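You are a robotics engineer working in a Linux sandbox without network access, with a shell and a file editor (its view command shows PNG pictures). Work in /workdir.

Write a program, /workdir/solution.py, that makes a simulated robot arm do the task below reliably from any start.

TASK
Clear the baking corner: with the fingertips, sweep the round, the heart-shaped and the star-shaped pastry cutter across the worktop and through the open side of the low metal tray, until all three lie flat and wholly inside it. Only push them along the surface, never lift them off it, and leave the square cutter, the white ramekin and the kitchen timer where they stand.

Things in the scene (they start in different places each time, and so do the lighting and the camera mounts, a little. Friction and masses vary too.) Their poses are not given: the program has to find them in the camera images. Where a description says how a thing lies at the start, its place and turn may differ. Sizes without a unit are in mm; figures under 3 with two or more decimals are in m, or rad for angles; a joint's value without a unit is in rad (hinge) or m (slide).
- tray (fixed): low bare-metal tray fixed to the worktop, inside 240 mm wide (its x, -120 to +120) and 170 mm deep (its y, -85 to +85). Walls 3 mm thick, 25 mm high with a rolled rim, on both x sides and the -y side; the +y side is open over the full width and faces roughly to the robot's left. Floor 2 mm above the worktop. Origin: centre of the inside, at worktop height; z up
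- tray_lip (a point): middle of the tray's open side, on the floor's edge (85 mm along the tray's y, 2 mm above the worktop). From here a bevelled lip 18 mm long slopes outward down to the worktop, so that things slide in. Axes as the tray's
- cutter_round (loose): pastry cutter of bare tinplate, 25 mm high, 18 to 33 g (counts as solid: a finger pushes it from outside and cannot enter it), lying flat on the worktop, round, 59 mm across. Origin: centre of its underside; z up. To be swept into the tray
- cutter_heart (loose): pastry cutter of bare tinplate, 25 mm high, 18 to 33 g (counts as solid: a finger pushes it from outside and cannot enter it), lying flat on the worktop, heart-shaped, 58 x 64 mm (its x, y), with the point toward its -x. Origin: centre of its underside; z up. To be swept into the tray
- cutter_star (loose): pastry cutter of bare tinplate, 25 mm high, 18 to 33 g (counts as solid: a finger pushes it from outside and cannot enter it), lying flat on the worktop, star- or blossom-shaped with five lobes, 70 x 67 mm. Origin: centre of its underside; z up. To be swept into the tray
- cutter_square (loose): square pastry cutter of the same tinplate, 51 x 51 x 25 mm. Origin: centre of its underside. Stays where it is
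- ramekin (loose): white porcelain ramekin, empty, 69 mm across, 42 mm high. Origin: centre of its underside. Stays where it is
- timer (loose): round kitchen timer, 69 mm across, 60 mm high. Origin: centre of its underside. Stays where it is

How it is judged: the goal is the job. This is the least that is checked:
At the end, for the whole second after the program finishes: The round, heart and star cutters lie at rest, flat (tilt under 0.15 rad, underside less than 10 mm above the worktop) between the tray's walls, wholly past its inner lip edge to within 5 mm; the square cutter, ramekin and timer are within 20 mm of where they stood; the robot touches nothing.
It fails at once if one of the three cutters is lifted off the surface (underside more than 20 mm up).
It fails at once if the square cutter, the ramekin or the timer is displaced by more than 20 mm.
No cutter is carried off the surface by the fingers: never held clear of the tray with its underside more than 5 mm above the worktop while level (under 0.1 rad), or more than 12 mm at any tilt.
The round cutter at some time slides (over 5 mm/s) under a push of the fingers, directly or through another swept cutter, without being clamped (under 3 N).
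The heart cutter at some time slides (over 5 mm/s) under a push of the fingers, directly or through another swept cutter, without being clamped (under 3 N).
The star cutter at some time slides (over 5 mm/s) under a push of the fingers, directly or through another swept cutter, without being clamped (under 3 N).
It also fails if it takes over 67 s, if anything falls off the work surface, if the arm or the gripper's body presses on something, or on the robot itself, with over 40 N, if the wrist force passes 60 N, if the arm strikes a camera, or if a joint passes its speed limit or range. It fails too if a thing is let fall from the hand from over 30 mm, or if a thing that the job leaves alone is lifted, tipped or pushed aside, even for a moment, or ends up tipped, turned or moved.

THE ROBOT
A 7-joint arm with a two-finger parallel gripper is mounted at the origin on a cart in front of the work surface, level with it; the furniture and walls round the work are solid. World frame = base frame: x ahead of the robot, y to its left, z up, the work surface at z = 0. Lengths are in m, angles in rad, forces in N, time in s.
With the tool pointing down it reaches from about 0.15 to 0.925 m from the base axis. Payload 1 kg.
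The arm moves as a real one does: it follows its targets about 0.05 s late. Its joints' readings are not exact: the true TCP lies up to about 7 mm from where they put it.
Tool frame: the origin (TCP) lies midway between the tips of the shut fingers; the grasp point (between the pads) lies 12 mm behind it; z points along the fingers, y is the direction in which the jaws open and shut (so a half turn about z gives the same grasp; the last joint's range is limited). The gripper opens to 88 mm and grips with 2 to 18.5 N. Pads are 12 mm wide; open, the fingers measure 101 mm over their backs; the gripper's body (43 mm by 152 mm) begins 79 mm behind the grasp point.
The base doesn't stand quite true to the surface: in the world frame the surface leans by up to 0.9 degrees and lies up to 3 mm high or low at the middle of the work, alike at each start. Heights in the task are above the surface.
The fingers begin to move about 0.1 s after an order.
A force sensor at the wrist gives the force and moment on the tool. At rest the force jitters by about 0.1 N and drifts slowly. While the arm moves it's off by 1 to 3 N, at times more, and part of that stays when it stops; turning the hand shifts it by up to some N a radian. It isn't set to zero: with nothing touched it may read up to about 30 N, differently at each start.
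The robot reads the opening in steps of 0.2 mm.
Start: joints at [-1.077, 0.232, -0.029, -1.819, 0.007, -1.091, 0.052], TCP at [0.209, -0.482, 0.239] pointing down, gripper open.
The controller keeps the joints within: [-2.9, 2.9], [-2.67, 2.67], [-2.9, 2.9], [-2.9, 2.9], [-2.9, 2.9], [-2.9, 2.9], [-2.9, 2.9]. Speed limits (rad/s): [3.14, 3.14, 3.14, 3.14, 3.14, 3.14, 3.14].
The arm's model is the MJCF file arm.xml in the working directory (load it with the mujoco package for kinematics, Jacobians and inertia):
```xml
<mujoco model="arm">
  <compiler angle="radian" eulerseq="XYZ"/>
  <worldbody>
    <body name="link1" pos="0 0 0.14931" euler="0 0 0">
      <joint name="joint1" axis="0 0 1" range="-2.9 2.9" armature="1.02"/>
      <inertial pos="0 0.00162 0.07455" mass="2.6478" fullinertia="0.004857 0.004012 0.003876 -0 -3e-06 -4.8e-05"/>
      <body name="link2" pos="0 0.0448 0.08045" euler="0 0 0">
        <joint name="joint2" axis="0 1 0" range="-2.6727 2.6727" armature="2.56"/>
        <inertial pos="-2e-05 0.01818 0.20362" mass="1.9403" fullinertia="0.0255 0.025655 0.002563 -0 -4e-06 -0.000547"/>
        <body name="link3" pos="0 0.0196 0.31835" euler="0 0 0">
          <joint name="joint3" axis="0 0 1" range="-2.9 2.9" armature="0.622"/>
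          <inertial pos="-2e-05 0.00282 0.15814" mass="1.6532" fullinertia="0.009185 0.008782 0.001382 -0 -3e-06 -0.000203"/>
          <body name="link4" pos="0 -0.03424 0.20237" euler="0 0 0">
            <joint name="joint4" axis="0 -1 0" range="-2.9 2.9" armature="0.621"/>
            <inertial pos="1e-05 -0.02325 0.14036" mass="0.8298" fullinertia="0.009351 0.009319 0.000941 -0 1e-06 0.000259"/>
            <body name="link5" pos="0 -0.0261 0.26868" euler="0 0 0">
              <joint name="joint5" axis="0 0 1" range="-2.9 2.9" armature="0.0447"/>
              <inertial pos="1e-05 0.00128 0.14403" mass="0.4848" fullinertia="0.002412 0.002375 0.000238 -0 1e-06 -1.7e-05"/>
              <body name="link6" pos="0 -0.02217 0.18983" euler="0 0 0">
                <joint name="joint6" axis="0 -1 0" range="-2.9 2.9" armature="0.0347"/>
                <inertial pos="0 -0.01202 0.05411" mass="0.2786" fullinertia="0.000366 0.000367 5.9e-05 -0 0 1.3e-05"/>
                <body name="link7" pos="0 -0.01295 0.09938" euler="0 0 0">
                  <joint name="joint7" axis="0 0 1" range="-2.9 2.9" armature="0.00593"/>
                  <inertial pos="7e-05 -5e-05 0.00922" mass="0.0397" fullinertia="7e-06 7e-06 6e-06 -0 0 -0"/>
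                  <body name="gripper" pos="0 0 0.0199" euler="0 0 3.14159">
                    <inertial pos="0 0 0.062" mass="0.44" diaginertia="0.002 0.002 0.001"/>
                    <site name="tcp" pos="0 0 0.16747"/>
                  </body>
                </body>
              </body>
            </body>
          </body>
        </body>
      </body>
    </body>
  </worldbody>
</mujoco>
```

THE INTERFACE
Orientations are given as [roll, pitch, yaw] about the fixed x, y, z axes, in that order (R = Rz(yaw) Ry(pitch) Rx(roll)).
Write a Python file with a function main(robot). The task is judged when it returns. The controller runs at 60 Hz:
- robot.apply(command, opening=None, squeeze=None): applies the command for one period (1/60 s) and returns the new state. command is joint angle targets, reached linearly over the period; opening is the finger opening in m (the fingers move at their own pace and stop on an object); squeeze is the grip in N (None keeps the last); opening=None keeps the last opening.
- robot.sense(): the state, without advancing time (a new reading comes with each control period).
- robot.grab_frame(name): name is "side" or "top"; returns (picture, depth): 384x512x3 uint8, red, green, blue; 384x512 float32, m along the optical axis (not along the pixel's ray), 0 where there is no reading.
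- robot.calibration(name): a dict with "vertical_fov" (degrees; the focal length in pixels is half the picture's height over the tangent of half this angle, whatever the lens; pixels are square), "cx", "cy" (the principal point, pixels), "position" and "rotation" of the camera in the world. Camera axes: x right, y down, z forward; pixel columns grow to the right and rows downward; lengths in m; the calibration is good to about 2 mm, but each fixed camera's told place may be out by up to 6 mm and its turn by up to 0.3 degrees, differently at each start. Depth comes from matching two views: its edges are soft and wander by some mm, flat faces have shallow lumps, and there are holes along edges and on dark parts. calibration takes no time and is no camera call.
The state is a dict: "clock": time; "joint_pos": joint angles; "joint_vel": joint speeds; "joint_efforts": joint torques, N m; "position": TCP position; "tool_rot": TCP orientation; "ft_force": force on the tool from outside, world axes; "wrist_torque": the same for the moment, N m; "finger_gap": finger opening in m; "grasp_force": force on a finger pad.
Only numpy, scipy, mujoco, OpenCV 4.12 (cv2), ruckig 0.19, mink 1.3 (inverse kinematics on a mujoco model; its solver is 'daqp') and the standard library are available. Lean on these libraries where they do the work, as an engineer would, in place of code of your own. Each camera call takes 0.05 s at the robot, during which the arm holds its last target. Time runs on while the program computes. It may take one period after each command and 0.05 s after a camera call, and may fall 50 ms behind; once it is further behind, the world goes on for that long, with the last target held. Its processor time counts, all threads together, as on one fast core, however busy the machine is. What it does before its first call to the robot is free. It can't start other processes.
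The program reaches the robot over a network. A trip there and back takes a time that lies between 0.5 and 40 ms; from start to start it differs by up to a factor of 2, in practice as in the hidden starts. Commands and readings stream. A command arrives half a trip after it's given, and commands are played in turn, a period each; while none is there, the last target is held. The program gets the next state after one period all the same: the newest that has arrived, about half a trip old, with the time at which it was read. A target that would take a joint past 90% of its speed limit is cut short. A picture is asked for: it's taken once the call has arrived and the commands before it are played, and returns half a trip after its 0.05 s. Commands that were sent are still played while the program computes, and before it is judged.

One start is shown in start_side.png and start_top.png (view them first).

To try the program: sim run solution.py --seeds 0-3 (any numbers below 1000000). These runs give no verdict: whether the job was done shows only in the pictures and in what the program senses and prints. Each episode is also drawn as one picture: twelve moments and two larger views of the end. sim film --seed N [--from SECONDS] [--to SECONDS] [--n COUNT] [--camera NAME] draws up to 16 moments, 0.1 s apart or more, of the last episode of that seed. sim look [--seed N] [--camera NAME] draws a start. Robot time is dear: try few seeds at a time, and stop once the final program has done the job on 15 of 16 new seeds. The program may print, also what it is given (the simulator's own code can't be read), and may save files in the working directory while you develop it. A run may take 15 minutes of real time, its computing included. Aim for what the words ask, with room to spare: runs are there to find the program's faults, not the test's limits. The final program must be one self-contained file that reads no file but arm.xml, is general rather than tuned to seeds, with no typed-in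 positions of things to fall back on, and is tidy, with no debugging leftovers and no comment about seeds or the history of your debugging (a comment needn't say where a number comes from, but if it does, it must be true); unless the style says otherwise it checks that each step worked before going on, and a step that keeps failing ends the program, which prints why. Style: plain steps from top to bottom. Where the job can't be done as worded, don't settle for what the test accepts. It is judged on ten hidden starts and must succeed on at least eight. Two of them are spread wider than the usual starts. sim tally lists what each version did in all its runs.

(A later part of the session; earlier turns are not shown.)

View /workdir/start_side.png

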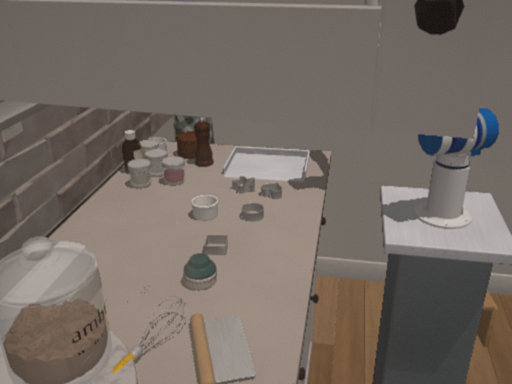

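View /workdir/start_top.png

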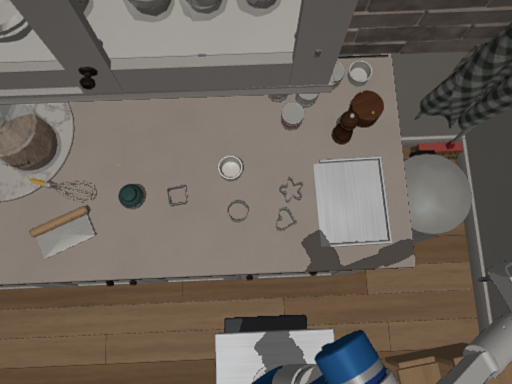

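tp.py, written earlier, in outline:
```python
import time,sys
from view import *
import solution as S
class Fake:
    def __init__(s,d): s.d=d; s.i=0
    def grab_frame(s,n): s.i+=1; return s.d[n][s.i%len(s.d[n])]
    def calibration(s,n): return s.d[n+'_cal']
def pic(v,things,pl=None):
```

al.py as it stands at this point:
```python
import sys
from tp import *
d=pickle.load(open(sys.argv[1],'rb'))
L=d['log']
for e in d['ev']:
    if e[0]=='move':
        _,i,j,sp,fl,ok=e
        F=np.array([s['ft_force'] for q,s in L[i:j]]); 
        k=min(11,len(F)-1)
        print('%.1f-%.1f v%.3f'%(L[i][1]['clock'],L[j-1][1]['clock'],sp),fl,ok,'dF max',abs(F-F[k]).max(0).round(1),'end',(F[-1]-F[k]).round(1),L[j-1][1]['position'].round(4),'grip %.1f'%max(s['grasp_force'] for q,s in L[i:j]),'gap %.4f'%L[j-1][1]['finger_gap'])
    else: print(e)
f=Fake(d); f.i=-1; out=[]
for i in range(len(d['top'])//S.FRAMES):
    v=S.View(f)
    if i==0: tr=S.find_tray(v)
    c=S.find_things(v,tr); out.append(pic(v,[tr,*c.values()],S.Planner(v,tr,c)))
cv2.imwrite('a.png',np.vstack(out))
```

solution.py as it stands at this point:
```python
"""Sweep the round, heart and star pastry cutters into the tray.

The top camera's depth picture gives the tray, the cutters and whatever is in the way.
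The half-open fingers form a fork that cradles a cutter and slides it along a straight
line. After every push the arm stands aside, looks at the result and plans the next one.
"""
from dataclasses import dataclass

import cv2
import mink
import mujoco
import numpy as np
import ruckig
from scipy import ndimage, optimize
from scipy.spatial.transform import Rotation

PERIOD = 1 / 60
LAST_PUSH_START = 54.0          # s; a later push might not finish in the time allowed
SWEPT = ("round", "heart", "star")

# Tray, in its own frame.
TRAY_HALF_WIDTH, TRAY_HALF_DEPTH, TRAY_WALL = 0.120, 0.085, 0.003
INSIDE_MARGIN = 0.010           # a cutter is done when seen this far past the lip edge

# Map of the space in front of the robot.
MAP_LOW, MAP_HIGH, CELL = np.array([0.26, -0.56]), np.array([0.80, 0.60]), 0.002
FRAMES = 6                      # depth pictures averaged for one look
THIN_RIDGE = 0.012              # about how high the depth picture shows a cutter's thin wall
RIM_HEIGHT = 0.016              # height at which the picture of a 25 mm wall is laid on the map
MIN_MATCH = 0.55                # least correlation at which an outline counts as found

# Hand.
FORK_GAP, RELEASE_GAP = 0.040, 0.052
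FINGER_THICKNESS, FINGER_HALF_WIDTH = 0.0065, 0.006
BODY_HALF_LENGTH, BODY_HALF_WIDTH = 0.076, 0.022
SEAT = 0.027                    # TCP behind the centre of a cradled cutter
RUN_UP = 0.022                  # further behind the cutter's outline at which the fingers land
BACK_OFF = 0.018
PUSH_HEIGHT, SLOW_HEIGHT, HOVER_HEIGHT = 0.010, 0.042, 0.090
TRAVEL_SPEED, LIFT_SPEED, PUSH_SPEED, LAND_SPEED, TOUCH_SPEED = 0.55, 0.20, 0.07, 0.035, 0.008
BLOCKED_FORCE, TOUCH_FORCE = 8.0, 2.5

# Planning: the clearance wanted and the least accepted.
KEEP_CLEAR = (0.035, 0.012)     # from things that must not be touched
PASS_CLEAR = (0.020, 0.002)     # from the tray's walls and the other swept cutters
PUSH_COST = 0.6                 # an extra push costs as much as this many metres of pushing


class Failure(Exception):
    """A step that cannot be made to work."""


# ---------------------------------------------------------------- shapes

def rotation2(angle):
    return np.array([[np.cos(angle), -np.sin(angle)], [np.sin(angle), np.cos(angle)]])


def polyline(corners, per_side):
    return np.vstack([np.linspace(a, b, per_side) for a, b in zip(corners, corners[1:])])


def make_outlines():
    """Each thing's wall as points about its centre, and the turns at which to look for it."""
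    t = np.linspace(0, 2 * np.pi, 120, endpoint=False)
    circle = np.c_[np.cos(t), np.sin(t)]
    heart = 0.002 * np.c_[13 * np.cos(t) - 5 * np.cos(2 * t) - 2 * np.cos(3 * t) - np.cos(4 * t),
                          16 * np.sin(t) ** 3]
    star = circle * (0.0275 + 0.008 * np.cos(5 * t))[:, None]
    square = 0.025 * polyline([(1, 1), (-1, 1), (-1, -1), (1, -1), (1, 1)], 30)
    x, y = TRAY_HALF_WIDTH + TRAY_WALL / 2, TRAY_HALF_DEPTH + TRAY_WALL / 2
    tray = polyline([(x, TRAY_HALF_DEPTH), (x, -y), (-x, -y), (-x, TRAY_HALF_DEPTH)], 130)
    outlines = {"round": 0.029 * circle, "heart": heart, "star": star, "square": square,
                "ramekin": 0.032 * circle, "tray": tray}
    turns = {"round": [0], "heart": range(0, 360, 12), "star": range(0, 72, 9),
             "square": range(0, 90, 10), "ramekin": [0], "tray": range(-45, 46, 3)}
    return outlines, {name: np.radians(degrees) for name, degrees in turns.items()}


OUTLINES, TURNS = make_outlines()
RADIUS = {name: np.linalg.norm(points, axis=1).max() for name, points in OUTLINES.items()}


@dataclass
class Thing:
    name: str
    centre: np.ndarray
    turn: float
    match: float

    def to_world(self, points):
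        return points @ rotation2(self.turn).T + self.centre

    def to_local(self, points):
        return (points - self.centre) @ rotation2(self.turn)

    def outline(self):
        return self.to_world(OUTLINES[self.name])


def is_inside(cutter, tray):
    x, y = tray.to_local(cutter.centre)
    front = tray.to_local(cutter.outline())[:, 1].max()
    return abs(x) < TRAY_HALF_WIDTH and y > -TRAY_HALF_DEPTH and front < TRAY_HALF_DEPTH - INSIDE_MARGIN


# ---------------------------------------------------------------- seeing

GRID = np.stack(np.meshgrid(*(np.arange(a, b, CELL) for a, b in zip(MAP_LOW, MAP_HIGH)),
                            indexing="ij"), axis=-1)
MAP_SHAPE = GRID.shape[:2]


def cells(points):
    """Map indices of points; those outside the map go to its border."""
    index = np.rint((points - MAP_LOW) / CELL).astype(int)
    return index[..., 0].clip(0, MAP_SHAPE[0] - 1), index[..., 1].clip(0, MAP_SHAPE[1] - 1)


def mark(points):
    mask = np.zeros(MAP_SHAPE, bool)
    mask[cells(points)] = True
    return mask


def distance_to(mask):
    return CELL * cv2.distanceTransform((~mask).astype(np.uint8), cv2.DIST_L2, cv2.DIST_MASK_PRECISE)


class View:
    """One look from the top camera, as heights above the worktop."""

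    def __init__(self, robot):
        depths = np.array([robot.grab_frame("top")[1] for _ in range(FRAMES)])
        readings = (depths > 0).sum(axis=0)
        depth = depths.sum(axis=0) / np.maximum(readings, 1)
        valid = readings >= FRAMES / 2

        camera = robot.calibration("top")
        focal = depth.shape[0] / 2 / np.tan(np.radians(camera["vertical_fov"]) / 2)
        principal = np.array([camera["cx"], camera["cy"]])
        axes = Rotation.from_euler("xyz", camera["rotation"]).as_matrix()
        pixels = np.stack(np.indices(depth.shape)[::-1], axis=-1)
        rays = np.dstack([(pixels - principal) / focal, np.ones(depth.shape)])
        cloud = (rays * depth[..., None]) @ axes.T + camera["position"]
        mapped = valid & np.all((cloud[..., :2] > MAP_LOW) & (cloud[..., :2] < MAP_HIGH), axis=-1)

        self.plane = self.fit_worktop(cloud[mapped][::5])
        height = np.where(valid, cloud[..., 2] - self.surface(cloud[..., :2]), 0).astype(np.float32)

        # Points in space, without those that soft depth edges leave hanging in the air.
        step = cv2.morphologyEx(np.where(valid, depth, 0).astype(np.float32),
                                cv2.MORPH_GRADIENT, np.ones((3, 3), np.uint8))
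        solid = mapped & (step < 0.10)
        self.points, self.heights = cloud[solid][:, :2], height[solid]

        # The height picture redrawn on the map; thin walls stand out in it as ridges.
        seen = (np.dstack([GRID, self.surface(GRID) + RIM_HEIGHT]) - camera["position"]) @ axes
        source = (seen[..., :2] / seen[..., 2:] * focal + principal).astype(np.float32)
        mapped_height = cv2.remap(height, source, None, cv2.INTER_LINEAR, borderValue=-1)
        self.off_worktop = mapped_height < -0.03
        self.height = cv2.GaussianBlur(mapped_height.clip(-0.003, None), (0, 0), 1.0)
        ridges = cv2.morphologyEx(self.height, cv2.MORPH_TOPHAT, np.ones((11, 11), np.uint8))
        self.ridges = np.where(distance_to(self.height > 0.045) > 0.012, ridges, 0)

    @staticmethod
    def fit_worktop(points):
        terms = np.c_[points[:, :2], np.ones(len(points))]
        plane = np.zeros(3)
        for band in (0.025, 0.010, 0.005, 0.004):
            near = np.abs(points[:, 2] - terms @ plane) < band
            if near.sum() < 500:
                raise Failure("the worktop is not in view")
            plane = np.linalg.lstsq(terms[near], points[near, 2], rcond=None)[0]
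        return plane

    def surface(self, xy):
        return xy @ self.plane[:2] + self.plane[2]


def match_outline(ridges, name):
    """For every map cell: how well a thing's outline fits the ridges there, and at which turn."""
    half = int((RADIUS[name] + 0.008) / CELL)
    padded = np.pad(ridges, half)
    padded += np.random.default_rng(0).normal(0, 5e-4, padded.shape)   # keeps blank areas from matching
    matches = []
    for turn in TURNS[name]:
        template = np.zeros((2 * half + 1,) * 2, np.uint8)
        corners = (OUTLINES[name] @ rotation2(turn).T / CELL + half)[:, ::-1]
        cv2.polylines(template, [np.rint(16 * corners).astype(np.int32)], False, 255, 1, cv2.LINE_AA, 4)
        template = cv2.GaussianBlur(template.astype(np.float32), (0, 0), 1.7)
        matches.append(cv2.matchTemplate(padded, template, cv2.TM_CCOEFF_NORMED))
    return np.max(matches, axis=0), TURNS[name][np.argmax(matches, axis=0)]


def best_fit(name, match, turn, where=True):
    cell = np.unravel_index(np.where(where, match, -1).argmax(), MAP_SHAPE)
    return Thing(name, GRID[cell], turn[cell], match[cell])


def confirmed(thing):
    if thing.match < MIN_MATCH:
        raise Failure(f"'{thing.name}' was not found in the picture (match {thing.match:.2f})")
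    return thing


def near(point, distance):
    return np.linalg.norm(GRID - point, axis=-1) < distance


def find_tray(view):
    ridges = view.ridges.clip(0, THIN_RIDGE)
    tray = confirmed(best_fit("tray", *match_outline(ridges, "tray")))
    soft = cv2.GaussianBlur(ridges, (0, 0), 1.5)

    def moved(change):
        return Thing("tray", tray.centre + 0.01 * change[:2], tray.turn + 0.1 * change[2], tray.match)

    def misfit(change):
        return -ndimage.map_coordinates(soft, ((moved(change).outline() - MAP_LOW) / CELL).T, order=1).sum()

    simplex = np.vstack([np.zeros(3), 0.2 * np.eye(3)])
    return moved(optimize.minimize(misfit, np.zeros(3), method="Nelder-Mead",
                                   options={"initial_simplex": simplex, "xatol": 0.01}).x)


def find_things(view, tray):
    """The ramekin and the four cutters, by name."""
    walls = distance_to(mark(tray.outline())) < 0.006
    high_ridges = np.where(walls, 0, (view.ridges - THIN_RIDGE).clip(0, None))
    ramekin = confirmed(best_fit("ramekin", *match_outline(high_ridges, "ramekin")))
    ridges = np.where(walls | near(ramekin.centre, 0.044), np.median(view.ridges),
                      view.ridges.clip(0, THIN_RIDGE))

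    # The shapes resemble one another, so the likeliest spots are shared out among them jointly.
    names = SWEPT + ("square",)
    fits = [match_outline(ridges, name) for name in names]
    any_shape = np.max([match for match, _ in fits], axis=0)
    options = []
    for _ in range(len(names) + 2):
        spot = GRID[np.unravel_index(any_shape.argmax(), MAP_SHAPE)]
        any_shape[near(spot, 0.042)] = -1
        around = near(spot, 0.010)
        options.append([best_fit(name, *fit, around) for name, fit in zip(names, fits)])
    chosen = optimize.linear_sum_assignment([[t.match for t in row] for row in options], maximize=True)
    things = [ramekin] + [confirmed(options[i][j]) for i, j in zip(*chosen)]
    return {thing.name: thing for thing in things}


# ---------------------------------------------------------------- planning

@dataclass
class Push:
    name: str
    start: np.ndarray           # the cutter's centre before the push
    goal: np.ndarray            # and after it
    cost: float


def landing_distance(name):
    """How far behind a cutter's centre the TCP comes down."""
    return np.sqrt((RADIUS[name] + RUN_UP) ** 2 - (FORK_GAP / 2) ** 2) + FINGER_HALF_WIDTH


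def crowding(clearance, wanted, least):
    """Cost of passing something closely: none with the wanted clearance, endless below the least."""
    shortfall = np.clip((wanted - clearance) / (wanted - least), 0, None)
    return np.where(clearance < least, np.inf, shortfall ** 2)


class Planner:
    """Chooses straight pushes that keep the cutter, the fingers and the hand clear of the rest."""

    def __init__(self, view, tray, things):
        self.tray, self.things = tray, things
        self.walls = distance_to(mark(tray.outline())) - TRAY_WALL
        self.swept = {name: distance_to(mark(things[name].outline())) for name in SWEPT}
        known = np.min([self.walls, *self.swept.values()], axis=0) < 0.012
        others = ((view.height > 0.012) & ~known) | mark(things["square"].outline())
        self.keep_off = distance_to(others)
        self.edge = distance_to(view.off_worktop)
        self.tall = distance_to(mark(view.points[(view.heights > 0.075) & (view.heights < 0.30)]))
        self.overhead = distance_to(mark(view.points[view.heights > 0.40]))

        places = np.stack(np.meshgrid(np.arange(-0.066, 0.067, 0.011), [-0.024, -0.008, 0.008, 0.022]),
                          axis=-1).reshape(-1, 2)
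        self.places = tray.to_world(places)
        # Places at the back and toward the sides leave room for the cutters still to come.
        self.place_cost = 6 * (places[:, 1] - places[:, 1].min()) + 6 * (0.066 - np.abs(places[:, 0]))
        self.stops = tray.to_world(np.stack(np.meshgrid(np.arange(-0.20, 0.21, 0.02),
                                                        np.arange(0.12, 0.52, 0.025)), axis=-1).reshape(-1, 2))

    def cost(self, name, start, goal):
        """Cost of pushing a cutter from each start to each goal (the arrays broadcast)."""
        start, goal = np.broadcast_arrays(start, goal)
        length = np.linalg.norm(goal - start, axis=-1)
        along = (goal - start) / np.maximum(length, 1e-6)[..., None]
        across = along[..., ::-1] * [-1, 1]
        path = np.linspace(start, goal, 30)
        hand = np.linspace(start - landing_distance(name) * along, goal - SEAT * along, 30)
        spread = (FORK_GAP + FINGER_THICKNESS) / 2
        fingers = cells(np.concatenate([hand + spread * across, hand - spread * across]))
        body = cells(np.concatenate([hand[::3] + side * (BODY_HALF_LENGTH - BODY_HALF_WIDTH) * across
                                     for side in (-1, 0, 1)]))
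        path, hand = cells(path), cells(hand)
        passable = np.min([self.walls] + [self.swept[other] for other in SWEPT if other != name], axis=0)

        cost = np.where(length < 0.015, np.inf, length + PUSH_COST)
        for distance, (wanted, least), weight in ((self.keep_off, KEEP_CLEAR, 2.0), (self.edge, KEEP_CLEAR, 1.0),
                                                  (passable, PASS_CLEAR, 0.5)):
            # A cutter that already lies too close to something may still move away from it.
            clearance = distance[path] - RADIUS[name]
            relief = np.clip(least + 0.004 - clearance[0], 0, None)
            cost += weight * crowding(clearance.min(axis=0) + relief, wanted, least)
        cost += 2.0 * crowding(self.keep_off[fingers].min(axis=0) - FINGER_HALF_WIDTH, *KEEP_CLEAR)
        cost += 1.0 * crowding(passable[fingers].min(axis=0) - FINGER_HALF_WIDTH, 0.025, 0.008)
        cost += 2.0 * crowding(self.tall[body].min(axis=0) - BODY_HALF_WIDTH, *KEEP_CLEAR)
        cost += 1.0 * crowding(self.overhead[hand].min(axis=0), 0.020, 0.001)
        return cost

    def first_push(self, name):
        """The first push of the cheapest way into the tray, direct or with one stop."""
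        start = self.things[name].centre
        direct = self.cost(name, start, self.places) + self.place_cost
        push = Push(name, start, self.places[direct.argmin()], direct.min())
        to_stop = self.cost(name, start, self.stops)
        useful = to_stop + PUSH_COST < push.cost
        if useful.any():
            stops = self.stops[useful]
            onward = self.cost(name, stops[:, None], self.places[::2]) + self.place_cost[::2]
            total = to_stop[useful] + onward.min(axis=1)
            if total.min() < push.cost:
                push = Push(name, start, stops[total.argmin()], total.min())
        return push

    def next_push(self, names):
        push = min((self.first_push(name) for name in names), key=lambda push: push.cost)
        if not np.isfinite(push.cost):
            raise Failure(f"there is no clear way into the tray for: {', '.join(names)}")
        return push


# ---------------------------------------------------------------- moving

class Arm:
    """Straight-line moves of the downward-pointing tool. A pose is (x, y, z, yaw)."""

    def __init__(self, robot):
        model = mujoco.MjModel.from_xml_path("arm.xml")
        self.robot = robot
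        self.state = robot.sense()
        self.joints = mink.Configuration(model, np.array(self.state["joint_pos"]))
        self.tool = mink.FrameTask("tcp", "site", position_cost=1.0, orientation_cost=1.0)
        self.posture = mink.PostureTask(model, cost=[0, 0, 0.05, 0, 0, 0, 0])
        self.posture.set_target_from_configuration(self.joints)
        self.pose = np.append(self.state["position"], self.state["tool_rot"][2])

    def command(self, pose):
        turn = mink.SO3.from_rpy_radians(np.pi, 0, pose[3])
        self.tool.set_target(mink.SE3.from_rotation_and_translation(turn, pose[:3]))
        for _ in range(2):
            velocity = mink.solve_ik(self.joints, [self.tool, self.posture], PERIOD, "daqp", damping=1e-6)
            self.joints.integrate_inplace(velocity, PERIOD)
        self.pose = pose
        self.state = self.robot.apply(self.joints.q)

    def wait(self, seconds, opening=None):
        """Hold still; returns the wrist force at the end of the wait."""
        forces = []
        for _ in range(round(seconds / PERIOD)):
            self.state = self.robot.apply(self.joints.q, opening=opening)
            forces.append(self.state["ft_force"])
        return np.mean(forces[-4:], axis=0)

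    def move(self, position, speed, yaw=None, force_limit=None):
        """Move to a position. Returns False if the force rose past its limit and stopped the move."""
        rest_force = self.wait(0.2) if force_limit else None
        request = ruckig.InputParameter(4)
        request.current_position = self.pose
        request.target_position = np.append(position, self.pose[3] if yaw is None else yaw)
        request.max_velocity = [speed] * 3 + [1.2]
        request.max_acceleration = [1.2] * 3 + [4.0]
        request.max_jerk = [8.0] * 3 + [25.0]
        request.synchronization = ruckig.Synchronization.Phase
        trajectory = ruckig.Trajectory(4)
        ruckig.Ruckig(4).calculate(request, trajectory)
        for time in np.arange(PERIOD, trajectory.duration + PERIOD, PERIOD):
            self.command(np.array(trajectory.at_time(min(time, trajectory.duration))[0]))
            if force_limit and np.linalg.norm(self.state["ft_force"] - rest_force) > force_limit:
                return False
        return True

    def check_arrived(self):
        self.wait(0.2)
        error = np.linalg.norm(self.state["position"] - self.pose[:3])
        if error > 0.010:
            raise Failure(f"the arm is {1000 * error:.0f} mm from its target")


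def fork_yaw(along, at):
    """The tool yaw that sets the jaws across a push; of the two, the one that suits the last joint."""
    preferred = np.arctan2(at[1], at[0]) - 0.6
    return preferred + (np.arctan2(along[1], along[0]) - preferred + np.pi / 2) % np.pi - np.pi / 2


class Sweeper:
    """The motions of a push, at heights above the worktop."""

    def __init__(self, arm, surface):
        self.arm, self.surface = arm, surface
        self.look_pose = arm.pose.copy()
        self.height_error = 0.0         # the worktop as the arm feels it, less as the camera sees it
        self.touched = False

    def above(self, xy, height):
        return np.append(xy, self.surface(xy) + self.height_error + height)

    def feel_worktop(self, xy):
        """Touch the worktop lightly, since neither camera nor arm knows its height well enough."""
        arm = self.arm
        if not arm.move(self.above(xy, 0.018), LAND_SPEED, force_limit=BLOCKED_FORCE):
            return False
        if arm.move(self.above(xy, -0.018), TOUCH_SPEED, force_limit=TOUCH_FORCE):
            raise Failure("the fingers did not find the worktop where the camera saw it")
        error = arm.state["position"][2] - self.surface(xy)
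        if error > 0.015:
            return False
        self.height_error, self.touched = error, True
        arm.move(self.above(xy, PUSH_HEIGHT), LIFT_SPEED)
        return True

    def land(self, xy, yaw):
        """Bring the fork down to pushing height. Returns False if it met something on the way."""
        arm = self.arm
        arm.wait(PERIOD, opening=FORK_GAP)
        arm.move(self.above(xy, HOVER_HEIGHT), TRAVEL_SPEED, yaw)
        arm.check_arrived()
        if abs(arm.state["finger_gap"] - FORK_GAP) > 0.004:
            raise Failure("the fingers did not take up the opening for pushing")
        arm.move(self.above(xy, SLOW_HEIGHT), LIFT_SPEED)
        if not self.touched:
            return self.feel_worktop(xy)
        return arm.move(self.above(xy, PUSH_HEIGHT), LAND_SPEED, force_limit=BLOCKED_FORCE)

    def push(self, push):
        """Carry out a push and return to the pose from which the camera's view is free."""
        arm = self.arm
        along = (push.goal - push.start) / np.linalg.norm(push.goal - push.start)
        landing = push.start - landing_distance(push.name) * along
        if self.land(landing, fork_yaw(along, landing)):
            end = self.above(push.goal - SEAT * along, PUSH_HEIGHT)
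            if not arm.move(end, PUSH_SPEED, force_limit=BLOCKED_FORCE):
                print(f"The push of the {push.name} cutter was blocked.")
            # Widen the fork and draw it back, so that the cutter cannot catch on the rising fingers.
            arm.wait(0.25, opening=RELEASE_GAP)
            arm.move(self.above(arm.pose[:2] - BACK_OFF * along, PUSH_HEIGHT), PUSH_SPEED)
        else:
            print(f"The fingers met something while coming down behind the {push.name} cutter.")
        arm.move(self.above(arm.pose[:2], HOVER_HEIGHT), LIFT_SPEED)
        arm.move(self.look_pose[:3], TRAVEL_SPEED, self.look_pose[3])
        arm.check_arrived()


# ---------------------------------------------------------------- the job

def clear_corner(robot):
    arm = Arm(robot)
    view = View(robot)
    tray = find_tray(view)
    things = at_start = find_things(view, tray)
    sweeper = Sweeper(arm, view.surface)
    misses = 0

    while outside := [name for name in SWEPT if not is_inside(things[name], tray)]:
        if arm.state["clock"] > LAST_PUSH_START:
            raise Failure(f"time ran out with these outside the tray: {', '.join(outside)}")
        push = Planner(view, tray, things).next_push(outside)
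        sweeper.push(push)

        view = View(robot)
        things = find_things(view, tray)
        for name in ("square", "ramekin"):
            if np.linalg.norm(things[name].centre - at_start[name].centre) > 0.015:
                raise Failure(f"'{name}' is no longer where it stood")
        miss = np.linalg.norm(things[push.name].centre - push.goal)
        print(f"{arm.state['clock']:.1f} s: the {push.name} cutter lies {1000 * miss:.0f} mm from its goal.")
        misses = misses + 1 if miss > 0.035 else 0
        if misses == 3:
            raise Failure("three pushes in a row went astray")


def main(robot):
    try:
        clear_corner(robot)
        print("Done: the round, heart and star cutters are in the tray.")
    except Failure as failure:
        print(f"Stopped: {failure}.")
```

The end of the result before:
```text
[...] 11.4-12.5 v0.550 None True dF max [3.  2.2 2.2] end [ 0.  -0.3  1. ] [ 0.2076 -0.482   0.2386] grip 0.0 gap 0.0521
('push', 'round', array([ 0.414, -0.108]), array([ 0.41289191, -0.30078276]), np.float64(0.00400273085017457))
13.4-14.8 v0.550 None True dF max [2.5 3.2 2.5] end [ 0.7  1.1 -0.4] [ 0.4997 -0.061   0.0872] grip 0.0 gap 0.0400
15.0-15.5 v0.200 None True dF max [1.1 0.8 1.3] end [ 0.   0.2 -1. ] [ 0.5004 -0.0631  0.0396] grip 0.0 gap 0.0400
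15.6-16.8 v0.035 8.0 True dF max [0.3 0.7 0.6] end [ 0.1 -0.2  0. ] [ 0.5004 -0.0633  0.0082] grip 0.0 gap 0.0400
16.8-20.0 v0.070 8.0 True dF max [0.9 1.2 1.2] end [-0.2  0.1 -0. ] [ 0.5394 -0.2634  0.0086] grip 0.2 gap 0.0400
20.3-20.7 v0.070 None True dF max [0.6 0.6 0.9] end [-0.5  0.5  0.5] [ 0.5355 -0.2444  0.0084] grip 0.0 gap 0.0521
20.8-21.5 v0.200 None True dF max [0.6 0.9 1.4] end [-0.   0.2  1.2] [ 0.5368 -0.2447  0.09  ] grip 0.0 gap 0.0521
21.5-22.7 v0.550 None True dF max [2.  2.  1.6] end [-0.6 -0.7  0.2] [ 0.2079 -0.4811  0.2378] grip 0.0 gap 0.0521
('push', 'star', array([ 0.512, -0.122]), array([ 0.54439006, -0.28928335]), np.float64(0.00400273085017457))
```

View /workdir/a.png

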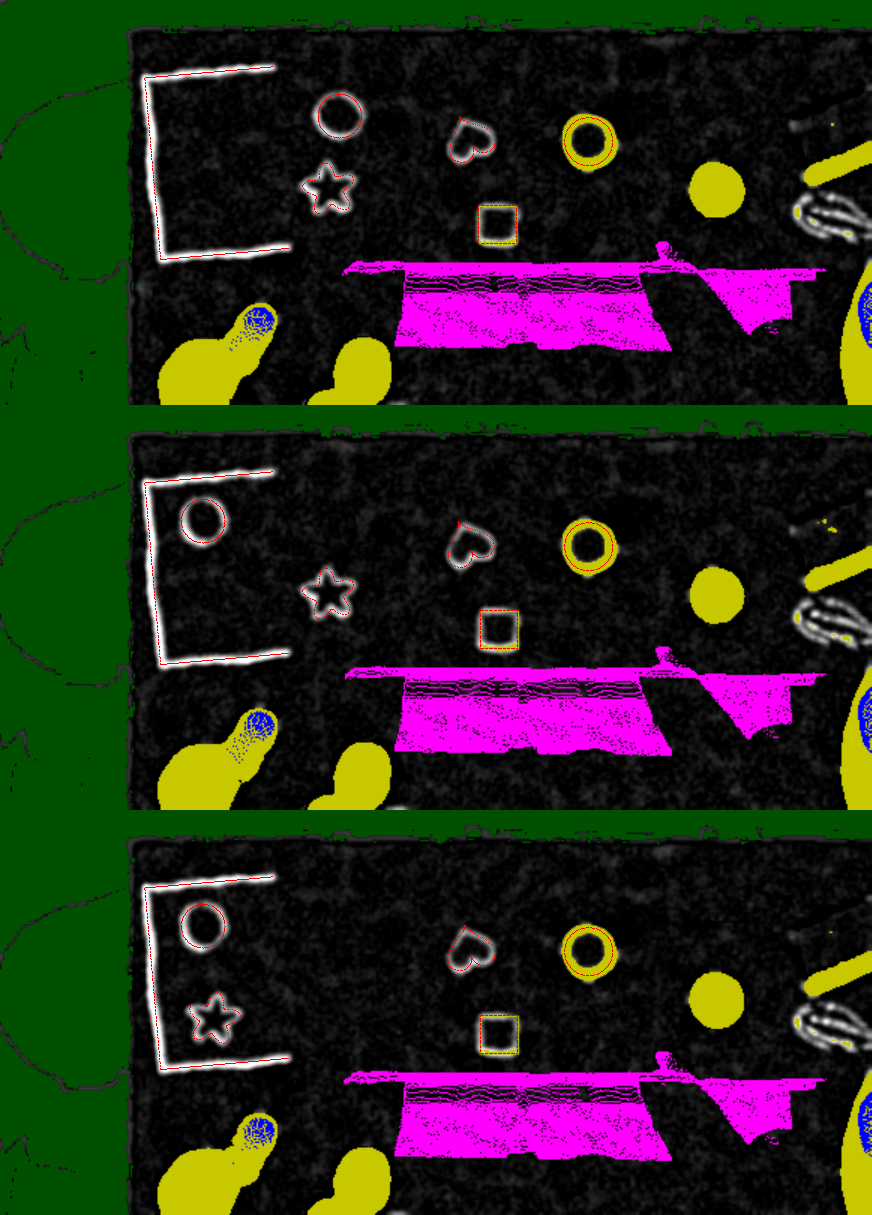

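```bash
cd /workdir; python - <<'E'
s=open('solution.py').read()
def rep(a,b):
    global s
    assert s.count(a)==1,a
    s=s.replace(a,b)
rep('''PASS_CLEAR = (0.020, 0.002)     # from the tray's walls and the other swept cutters
''','''PASS_CLEAR = (0.020, 0.002)     # from the tray's walls and the cutters still outside it
NUDGE_CLEAR = (0.012, -0.025)   # from cutters in the tray, which may be nudged further in
FINGER_CLEAR = (0.025, 0.008)   # of the fingers, from the tray's walls and the other swept cutters
''')
rep('''        passable = np.min([self.walls] + [self.swept[other] for other in SWEPT if other != name], axis=0)

        cost = np.where(length < 0.015, np.inf, length + PUSH_COST)
        for distance, (wanted, least), weight in ((self.keep_off, KEEP_CLEAR, 2.0), (self.edge, KEEP_CLEAR, 1.0),
                                                  (passable, PASS_CLEAR, 0.5)):
''','''        others = [other for other in SWEPT if other != name]
        passable = np.min([self.walls] + [self.swept[other] for other in others], axis=0)
        hazards = [(self.keep_off, KEEP_CLEAR, 2.0), (self.edge, KEEP_CLEAR, 1.0), (self.walls, PASS_CLEAR, 0.5)]
        hazards += [(self.swept[other], NUDGE_CLEAR if is_inside(self.things[other], self.tray) else PASS_CLEAR, 0.5)
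                    for other in others]

        cost = np.where(length < 0.015, np.inf, length + PUSH_COST)
        for distance, (wanted, least), weight in hazards:
''')
rep("FINGER_HALF_WIDTH, 0.025, 0.008)","FINGER_HALF_WIDTH, *FINGER_CLEAR)")
rep("SEAT = 0.027 ","SEAT = 0.022 ")
rep("np.arange(-0.066, 0.067, 0.011), [-0.024, -0.008, 0.008, 0.022]","np.linspace(-0.072, 0.072, 13), [-0.026, -0.012, 0.002, 0.016]")
rep("6 * (0.066 - np.abs(places[:, 0]))","5 * (places[:, 0].max() - np.abs(places[:, 0]))")
rep("6 * (places[:, 1]","5 * (places[:, 1]")
rep("0.55, 0.20, 0.07, 0.035","0.55, 0.20, 0.08, 0.035")
rep("LAST_PUSH_START = 54.0","LAST_PUSH_START = 53.0")
rep('if arm.state["clock"] > LAST','if robot.sense()["clock"] > LAST')
rep('''def clear_corner(robot):
    arm = Arm(robot)
    view = View(robot)
    tray = find_tray(view)
    things = at_start = find_things(view, tray)
''','''def look(robot, tray=None):
    """Find everything in a fresh view; the tray is fixed, so it is found only once."""
    for _ in range(3):
        try:
            view = View(robot)
            found_tray = tray or find_tray(view)
            return view, found_tray, find_things(view, found_tray)
        except Failure as failure:
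            print(f"A look failed: {failure}.")
    raise Failure("three looks in a row failed")


def clear_corner(robot):
    arm = Arm(robot)
    view, tray, things = look(robot)
    at_start = things
''')
rep('''        view = View(robot)
        things = find_things(view, tray)
        for''','''        view, tray, things = look(robot, tray)
        for''')
open('solution.py','w').write(s)
E
cat > mc.py <<'E'
from tp import *
from types import SimpleNamespace
import copy, collections
cv2.setNumThreads(1)
d=load()[0]; v0=S.View(Fake(d))
rng=np.random.default_rng(int(sys.argv[1])); W=float(sys.argv[2]); res=collections.Counter()
for it in range(100):
    U=lambda a:rng.uniform(-a,a)*W
    tr=S.Thing('tray',np.array([.475+U(.025),-.265+U(.03)]),U(.11),1)
    while True:
        loc=[(-.05+U(.012),.172+U(.03)),(.05+U(.012),.172+U(.03)),(U(.022),.333+U(.018)),(.115+U(.012),.348+U(.022)),(.03+U(.04),.495+U(.03))]
        loc=np.array(loc); dd=np.linalg.norm(loc[:,None]-loc,axis=-1)+np.eye(5)
        if dd.min()>.078 and loc[:,1].min()>.135: break
    names=list(rng.permutation(S.SWEPT))+list(rng.permutation(['square','ramekin']))
    c={str(n):S.Thing(str(n),tr.to_world(l),rng.uniform(0,6.3),1) for n,l in zip(names,loc)}
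    v=copy.copy(v0); v.height=np.where(S.GRID[...,0]>.645,v0.height,0); v.height[S.near(c['ramekin'].centre,.038)]=.03
    n=0;r='ok'; bias=rng.normal(0,.005,2)
    while o:=[k for k in S.SWEPT if not S.is_inside(c[k],tr)]:
        try: p=S.Planner(v,tr,c).next_push(o)
        except S.Failure: r='noway'; print(it,n,o,{k:tr.to_local(t.centre).round(3).tolist() for k,t in c.items()},tr.centre.round(3)); break
        c[p.name].centre=p.goal+bias+rng.normal(0,.005,2); n+=1
        if n>6: r='loop';break
    res[r,n]+=1
print(W,res)
E
(python mc.py 0 1 & python mc.py 1 1.5 & python mc.py 2 2.2 & wait)
cat > rk.py <<'E'
from tp import *
for d in load():
    v=S.View(Fake(d)); tr=S.find_tray(v); walls=S.distance_to(S.mark(tr.outline()))<.006; o=[]
    for src in (np.where(walls,0,(v.ridges-.012).clip(0,None)), np.where(walls|(S.distance_to(v.height>.045)<.012),0,(v.height-.012).clip(0,.012)),np.where(walls,0,(v.height-.010).clip(0,.02))):
        m,t=S.match_outline(src.astype(np.float32),'ramekin'); b=S.best_fit('ramekin',m,t); b2=S.best_fit('ramekin',m,t,~S.near(b.centre,.05)); o.append((b.centre.round(3).tolist(),round(float(b.match),2),round(float(b2.match),2)))
    print(o, v.height[S.near(b.centre,.04)].max().round(3))
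E
python rk.py
```

```text
1.0 Counter({('ok', 3): 100})
1.5 Counter({('ok', 3): 89, ('ok', 4): 10, ('ok', 5): 1})
13 2 ['heart'] {'round': [-0.068, -0.011], 'heart': [0.072, 0.186], 'star': [0.012, 0.029], 'square': [0.096, 0.344], 'ramekin': [0.102, 0.444]} [ 0.527 -0.318]
38 2 ['round'] {'heart': [-0.067, -0.016], 'round': [0.07, 0.204], 'star': [-0.024, 0.01], 'square': [0.109, 0.37], 'ramekin': [0.084, 0.52]} [ 0.517 -0.234]
52 3 ['heart'] {'round': [-0.07, -0.033], 'star': [0.056, -0.03], 'heart': [0.025, 0.32], 'ramekin': [0.137, 0.362], 'square': [-0.048, 0.453]} [ 0.523 -0.256]
54 2 ['star'] {'heart': [0.061, 0.021], 'round': [-0.08, -0.017], 'star': [0.0, 0.351], 'ramekin': [0.111, 0.376], 'square': [-0.0, 0.445]} [ 0.516 -0.316]
61 2 ['round'] {'star': [0.068, 0.011], 'heart': [-0.042, 0.018], 'round': [-0.045, 0.341], 'square': [0.124, 0.392], 'ramekin': [0.046, 0.486]} [ 0.504 -0.331]
64 2 ['heart'] {'star': [-0.065, 0.014], 'round': [0.026, 0.011], 'heart': [0.035, 0.338], 'ramekin': [0.141, 0.362], 'square': [0.012, 0.488]} [ 0.504 -0.322]
68 2 ['star'] {'heart': [-0.05, -0.029], 'star': [0.074, 0.224], 'round': [-0.001, 0.007], 'square': [0.125, 0.393], 'ramekin': [0.004, 0.519]} [ 0.513 -0.301]
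72 3 ['round'] {'heart': [-0.055, -0.025], 'star': [0.054, -0.033], 'round': [0.026, 0.304], 'ramekin': [0.139, 0.34], 'square': [-0.043, 0.454]} [ 0.526 -0.215]
81 2 ['star'] {'heart': [-0.049, -0.028], 'star': [0.068, 0.186], 'round': [-0.013, 0.02], 'ramekin': [0.111, 0.307], 'square': [0.073, 0.523]} [ 0.519 -0.259]
2.2 Counter({('ok', 3): 64, ('ok', 4): 23, ('noway', 2): 7, ('ok', 5): 4, ('noway', 3): 2})
[([0.448, 0.224], 0.8, 0.22), ([0.448, 0.224], 0.9, 0.49), ([0.448, 0.224], 0.91, 0.35)] 0.033
[([0.492, 0.204], 0.68, 0.24), ([0.494, 0.206], 0.78, 0.42), ([0.492, 0.206], 0.78, 0.35)] 0.034
[([0.46, 0.238], 0.82, 0.24), ([0.46, 0.238], 0.87, 0.48), ([0.46, 0.238], 0.89, 0.39)] 0.033
[([0.544, 0.212], 0.73, 0.23), ([0.544, 0.212], 0.82, 0.53), ([0.544, 0.212], 0.82, 0.37)] 0.032
[([0.588, 0.2], 0.8, 0.25), ([0.59, 0.2], 0.83, 0.52), ([0.59, 0.2], 0.85, 0.37)] 0.034
[([0.588, 0.096], 0.81, 0.25), ([0.588, 0.096], 0.84, 0.39), ([0.588, 0.096], 0.85, 0.33)] 0.035
[([0.6, 0.048], 0.78, 0.25), ([0.6, 0.048], 0.82, 0.36), ([0.6, 0.048], 0.83, 0.36)] 0.033
[([0.566, 0.288], 0.76, 0.24), ([0.566, 0.288], 0.84, 0.45), ([0.566, 0.288], 0.84, 0.38)] 0.035
```

```bash
cd /workdir; python - <<'E'
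s=open('solution.py').read()
def rep(a,b):
    global s
    assert s.count(a)==1,a
    s=s.replace(a,b)
rep('''    high_ridges = np.where(walls, 0, (view.ridges - THIN_RIDGE).clip(0, None))
    ramekin = confirmed(best_fit("ramekin", *match_outline(high_ridges, "ramekin")))
''','''    above_cutters = np.where(walls, 0, view.height.clip(0.010, 0.030) - 0.010)
    ramekin = confirmed(best_fit("ramekin", *match_outline(above_cutters, "ramekin")))
''')
rep('''        path, hand = cells(path), cells(hand)
''','''        forearm = cells(hand * (1 - FOREARM_SETBACK / np.linalg.norm(hand, axis=-1, keepdims=True)))
''')
rep("path = np.linspace(start, goal, 30)","path = cells(np.linspace(start, goal, 30))")
rep("self.overhead[hand]","self.overhead[forearm]")
rep('''SEAT = ''','''FOREARM_SETBACK = 0.030         # at the height of a wall cabinet the arm is at least this far short of the TCP
SEAT = ''')
open('solution.py','w').write(s)
E
python mc.py 2 2.2 | tail -6; cat solution.py wrap.txt > dev.py; sim run dev.py --seeds 1-4
```

```text
13 2 ['heart'] {'round': [-0.068, -0.011], 'heart': [0.072, 0.186], 'star': [0.012, 0.029], 'square': [0.096, 0.344], 'ramekin': [0.102, 0.444]} [ 0.527 -0.318]
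39 3 ['star'] {'heart': [-0.068, -0.005], 'round': [0.053, 0.021], 'star': [0.009, 0.366], 'ramekin': [0.097, 0.373], 'square': [-0.017, 0.466]} [ 0.515 -0.33 ]
42 2 ['star'] {'round': [-0.049, 0.011], 'heart': [0.047, 0.027], 'star': [0.019, 0.332], 'ramekin': [0.097, 0.368], 'square': [-0.026, 0.474]} [ 0.463 -0.33 ]
68 2 ['heart'] {'star': [-0.065, 0.014], 'round': [0.026, 0.011], 'heart': [0.035, 0.338], 'ramekin': [0.141, 0.362], 'square': [0.012, 0.488]} [ 0.504 -0.322]
81 2 ['heart'] {'round': [-0.053, -0.017], 'star': [0.019, 0.006], 'heart': [0.046, 0.351], 'square': [0.128, 0.388], 'ramekin': [0.026, 0.492]} [ 0.527 -0.28 ]
2.2 Counter({('ok', 3): 68, ('ok', 4): 24, ('noway', 2): 4, ('ok', 5): 3, ('noway', 3): 1})
seed 1: ran (36.23 s, 1.29 s of it while the program computed)
  peaks (forces smoothed over 0.04 s; joint_speed as a share of its limit): {'wrist_N': 6.1, 'joint_speed': 0.64}
  printed:
      seen heart(-1,338|0.85) ramekin(14,495|0.91) round(-48,167|0.87) square(113,364|0.83) star(48,145|0.89)
      push star [ 0.512 -0.122] [ 0.539 -0.292] cost 0.83 herr 0.0042
      seen heart(-1,336|0.84) ramekin(14,495|0.91) round(-48,165|0.88) square(113,366|0.84) star(54,-15|0.84)
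      err star along -11 across -5; front margins [-109, -285, 65]
    12.2 s: the star cutter lies 12 mm from its goal.
      push round [ 0.414 -0.11 ] [ 0.419 -0.302] cost 0.85 herr 0.0042
      seen heart(-1,336|0.86) ramekin(14,495|0.90) round(-58,-19|0.88) square(113,366|0.85) star(54,-17|0.85)
      err round along -6 across 1; front margins [75, -285, 67]
    22.2 s: the round cutter lies 6 mm from its goal.
      push heart [0.446 0.064] [ 0.463 -0.256] cost 1.55 herr 0.0042
      seen heart(-7,35|0.85) ramekin(14,495|0.91) round(-58,-19|0.88) square(113,366|0.86) star(56,-17|0.77)
      err heart along -20 across 4; front margins [75, 15, 67]
    34.1 s: the heart cutter lies 20 mm from its goal.
    Done: the round, heart and star cutters are in the tray.
    logs/1799222162_1284.pkl
seed 2: ran (36.97 s, 1.17 s of it while the program computed)
  peaks (forces smoothed over 0.04 s; joint_speed as a share of its limit): {'wrist_N': 5.72, 'joint_speed': 0.65}
  printed:
      seen heart(-45,159|0.87) ramekin(10,499|0.89) round(-8,332|0.81) square(115,360|0.85) star(51,157|0.85)
      push star [ 0.528 -0.1  ] [ 0.552 -0.282] cost 0.84 herr -0.0026
      seen heart(-45,159|0.86) ramekin(10,499|0.89) round(-8,330|0.82) square(115,360|0.84) star(67,-30|0.80)
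      err star along 5 across 8; front margins [-274, -102, 82]
    13.3 s: the star cutter lies 9 mm from its goal.
      push heart [ 0.432 -0.106] [ 0.432 -0.292] cost 0.85 herr -0.0026
      seen heart(-51,-18|0.83) ramekin(10,499|0.89) round(-8,330|0.83) square(115,360|0.86) star(67,-30|0.80)
      err heart along -8 across 8; front margins [-274, 70, 82]
    23.2 s: the heart cutter lies 11 mm from its goal.
      push round [0.454 0.068] [ 0.56  -0.239] cost 1.37 herr -0.0026
      seen heart(-51,-18|0.85) ramekin(10,499|0.89) round(79,16|0.77) square(115,360|0.86) star(69,-38|0.76)
      err round along 1 across 8; front margins [39, 70, 88]
    35.0 s: the round cutter lies 8 mm from its goal.
    Done: the round, heart and star cutters are in the tray.
    logs/1799222165_1282.pkl
seed 3: ran (36.73 s, 1.27 s of it while the program computed)
  peaks (forces smoothed over 0.04 s; joint_speed as a share of its limit): {'wrist_N': 5.79, 'joint_speed': 0.75}
  printed:
      seen heart(53,144|0.87) ramekin(36,506|0.77) round(-4,329|0.87) square(123,336|0.81) star(-54,161|0.86)
      push heart [ 0.512 -0.156] [ 0.521 -0.327] cost 0.83 herr -0.0028
      seen heart(65,-17|0.91) ramekin(36,506|0.80) round(-4,329|0.86) square(123,336|0.83) star(-54,161|0.87)
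      err heart along -8 across 6; front margins [-273, 68, -110]
    13.1 s: the heart cutter lies 10 mm from its goal.
      push star [ 0.404 -0.14 ] [ 0.401 -0.328] cost 0.85 herr -0.0028
      seen heart(65,-17|0.90) ramekin(36,504|0.75) round(-4,329|0.88) square(123,338|0.82) star(-54,-36|0.84)
      err star along 10 across 6; front margins [-273, 68, 86]
    22.9 s: the star cutter lies 11 mm from its goal.
      push round [0.452 0.028] [ 0.388 -0.286] cost 1.24 herr -0.0028
      seen heart(65,-17|0.92) ramekin(36,504|0.80) round(-68,10|0.76) square(123,336|0.85) star(-54,-46|0.68)
      err round along 5 across 5; front margins [45, 68, 96]
    34.7 s: the round cutter lies 7 mm from its goal.
    Done: the round, heart and star cutters are in the tray.
    logs/1799222163_1285.pkl
seed 4: ran (36.5 s, 1.24 s of it while the program computed)
  peaks (forces smoothed over 0.04 s; joint_speed as a share of its limit): {'wrist_N': 7.33, 'joint_speed': 0.82}
  printed:
      seen heart(2,336|0.84) ramekin(60,491|0.86) round(-42,163|0.87) square(123,352|0.79) star(54,174|0.83)
      push round [ 0.458 -0.118] [ 0.555 -0.317] cost 0.85 herr 0.0064
      seen heart(2,336|0.82) ramekin(60,491|0.88) round(72,-25|0.88) square(123,352|0.80) star(54,174|0.84)
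      err round along -1 across 1; front margins [81, -282, -123]
    12.2 s: the round cutter lies 1 mm from its goal.
      push star [ 0.556 -0.116] [ 0.424 -0.305] cost 0.89 herr 0.0064
      seen heart(2,336|0.84) ramekin(60,491|0.88) round(70,-25|0.89) square(123,352|0.78) star(-66,-21|0.86)
      err star along -1 across -8; front margins [81, -282, 75]
    22.3 s: the star cutter lies 8 mm from its goal.
      push heart [0.518 0.05 ] [ 0.498 -0.284] cost 1.42 herr 0.0064
      seen heart(4,-1|0.71) ramekin(60,491|0.88) round(70,-25|0.85) square(125,353|0.82) star(-64,-21|0.87)
      err heart along 3 across -8; front margins [81, 60, 74]
    34.5 s: the heart cutter lies 8 mm from its goal.
    Done: the round, heart and star cutters are in the tray.
    logs/1799222167_1286.pkl
seed 1 drawn, picture: /workdir/pics/film_14_1.png
seed 2 drawn, picture: /workdir/pics/film_14_2.png
seed 3 drawn, picture: /workdir/pics/film_14_3.png
seed 4 drawn, picture: /workdir/pics/film_14_4.png
4 run
```

View /workdir/pics/film_14_3.png

```bash
cd /workdir; for f in logs/17992221*; do python al.py $f | grep -E "v0.080 8|v0.008"; done; sim film --seed 1 --from 27 --to 33 --n 12 --camera side
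```

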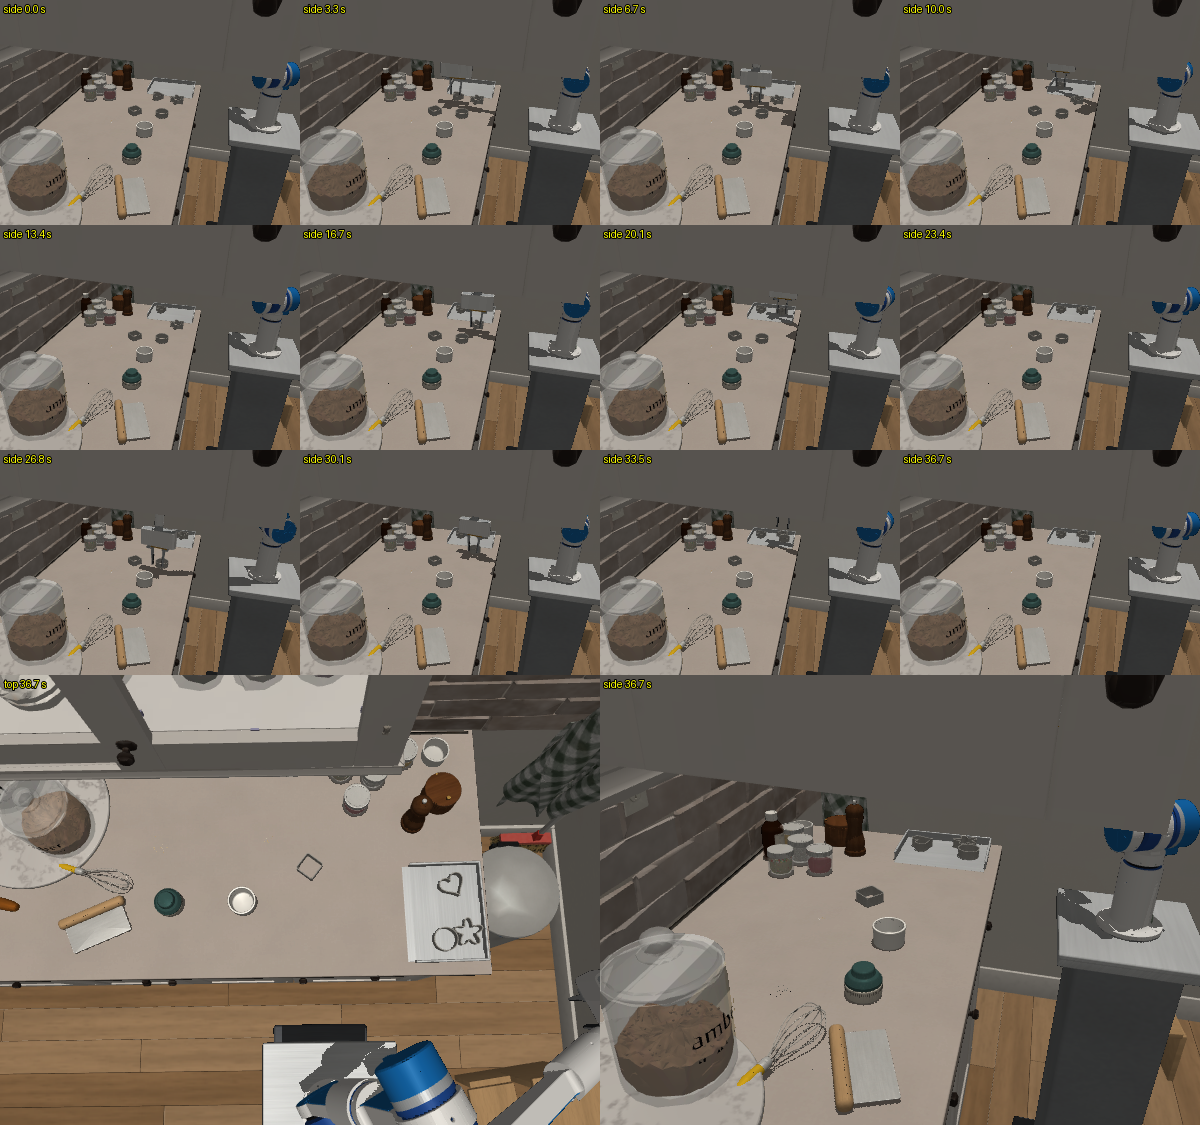

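```text
4.1-6.1 v0.008 2.5 False dF max [0.6 0.4 4.3] end [-0.4  0.4  4.3] [ 0.5027 -0.0628 -0.0017] grip 2.0 gap 0.0400
6.5-9.4 v0.080 8.0 True dF max [1.  1.2 1.2] end [-0.3 -0.2  0.4] [ 0.5352 -0.271   0.0088] grip 0.2 gap 0.0400
16.4-19.5 v0.080 8.0 True dF max [0.9 1.5 1.3] end [ 0.  -0.3 -0.3] [ 0.4186 -0.2809  0.0087] grip 0.1 gap 0.0400
26.6-31.4 v0.080 8.0 True dF max [1.1 0.9 0.9] end [-0.1 -0.1  0.4] [ 0.4622 -0.235   0.0087] grip 0.1 gap 0.0400
4.0-6.9 v0.008 2.5 False dF max [0.4 0.4 2.6] end [-0.2  0.2  2.6] [ 0.5091 -0.0978 -0.0014] grip 1.5 gap 0.0400
7.3-10.3 v0.080 8.0 True dF max [1.2 0.9 1. ] end [ 0.4 -0.6  0.2] [ 0.5195 -0.3055  0.0107] grip 0.1 gap 0.0400
17.1-20.4 v0.080 8.0 True dF max [1.2 0.9 1. ] end [-0.6  0.1 -0.3] [ 0.4009 -0.3067  0.0108] grip 0.1 gap 0.0400
27.3-32.0 v0.080 8.0 True dF max [1.4 1.2 1.2] end [0.  0.1 0. ] [ 0.3925 -0.265   0.0103] grip 0.1 gap 0.0400
4.1-7.0 v0.008 2.5 False dF max [0.7 0.4 3.2] end [-0.5  0.4  3.2] [ 0.5202 -0.0406 -0.0018] grip 1.7 gap 0.0400
7.3-10.4 v0.080 8.0 True dF max [0.9 1.1 1.2] end [ 0.1 -0.4  0.1] [ 0.5491 -0.2611  0.0094] grip 0.2 gap 0.0400
17.4-20.5 v0.080 8.0 True dF max [0.8 1.1 1.2] end [ 0.  -0.2 -0.5] [ 0.4324 -0.2705  0.0089] grip 0.1 gap 0.0400
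27.6-32.2 v0.080 8.0 True dF max [1. 1. 1.] end [ 0.1  0.3 -0.3] [ 0.5534 -0.2194  0.0092] grip 0.2 gap 0.0400
4.1-5.8 v0.008 2.5 False dF max [0.2 0.7 3.5] end [-0.2  0.4  3.5] [ 0.4347 -0.0705 -0.0018] grip 1.7 gap 0.0400
6.2-9.4 v0.080 8.0 True dF max [1.2 1.5 0.9] end [-0.1  0.4 -0.1] [ 0.5462 -0.2976  0.0094] grip 0.1 gap 0.0400
16.3-19.4 v0.080 8.0 True dF max [1.3 1.3 1.4] end [-0.3  0.3 -0.2] [ 0.4361 -0.2878  0.0095] grip 0.1 gap 0.0400
26.7-31.7 v0.080 8.0 True dF max [1.1 1.1 1. ] end [ 0.1 -0.3 -0.3] [ 0.4993 -0.2626  0.0093] grip 0.1 gap 0.0400
picture: /workdir/pics/part_0_1.png
```

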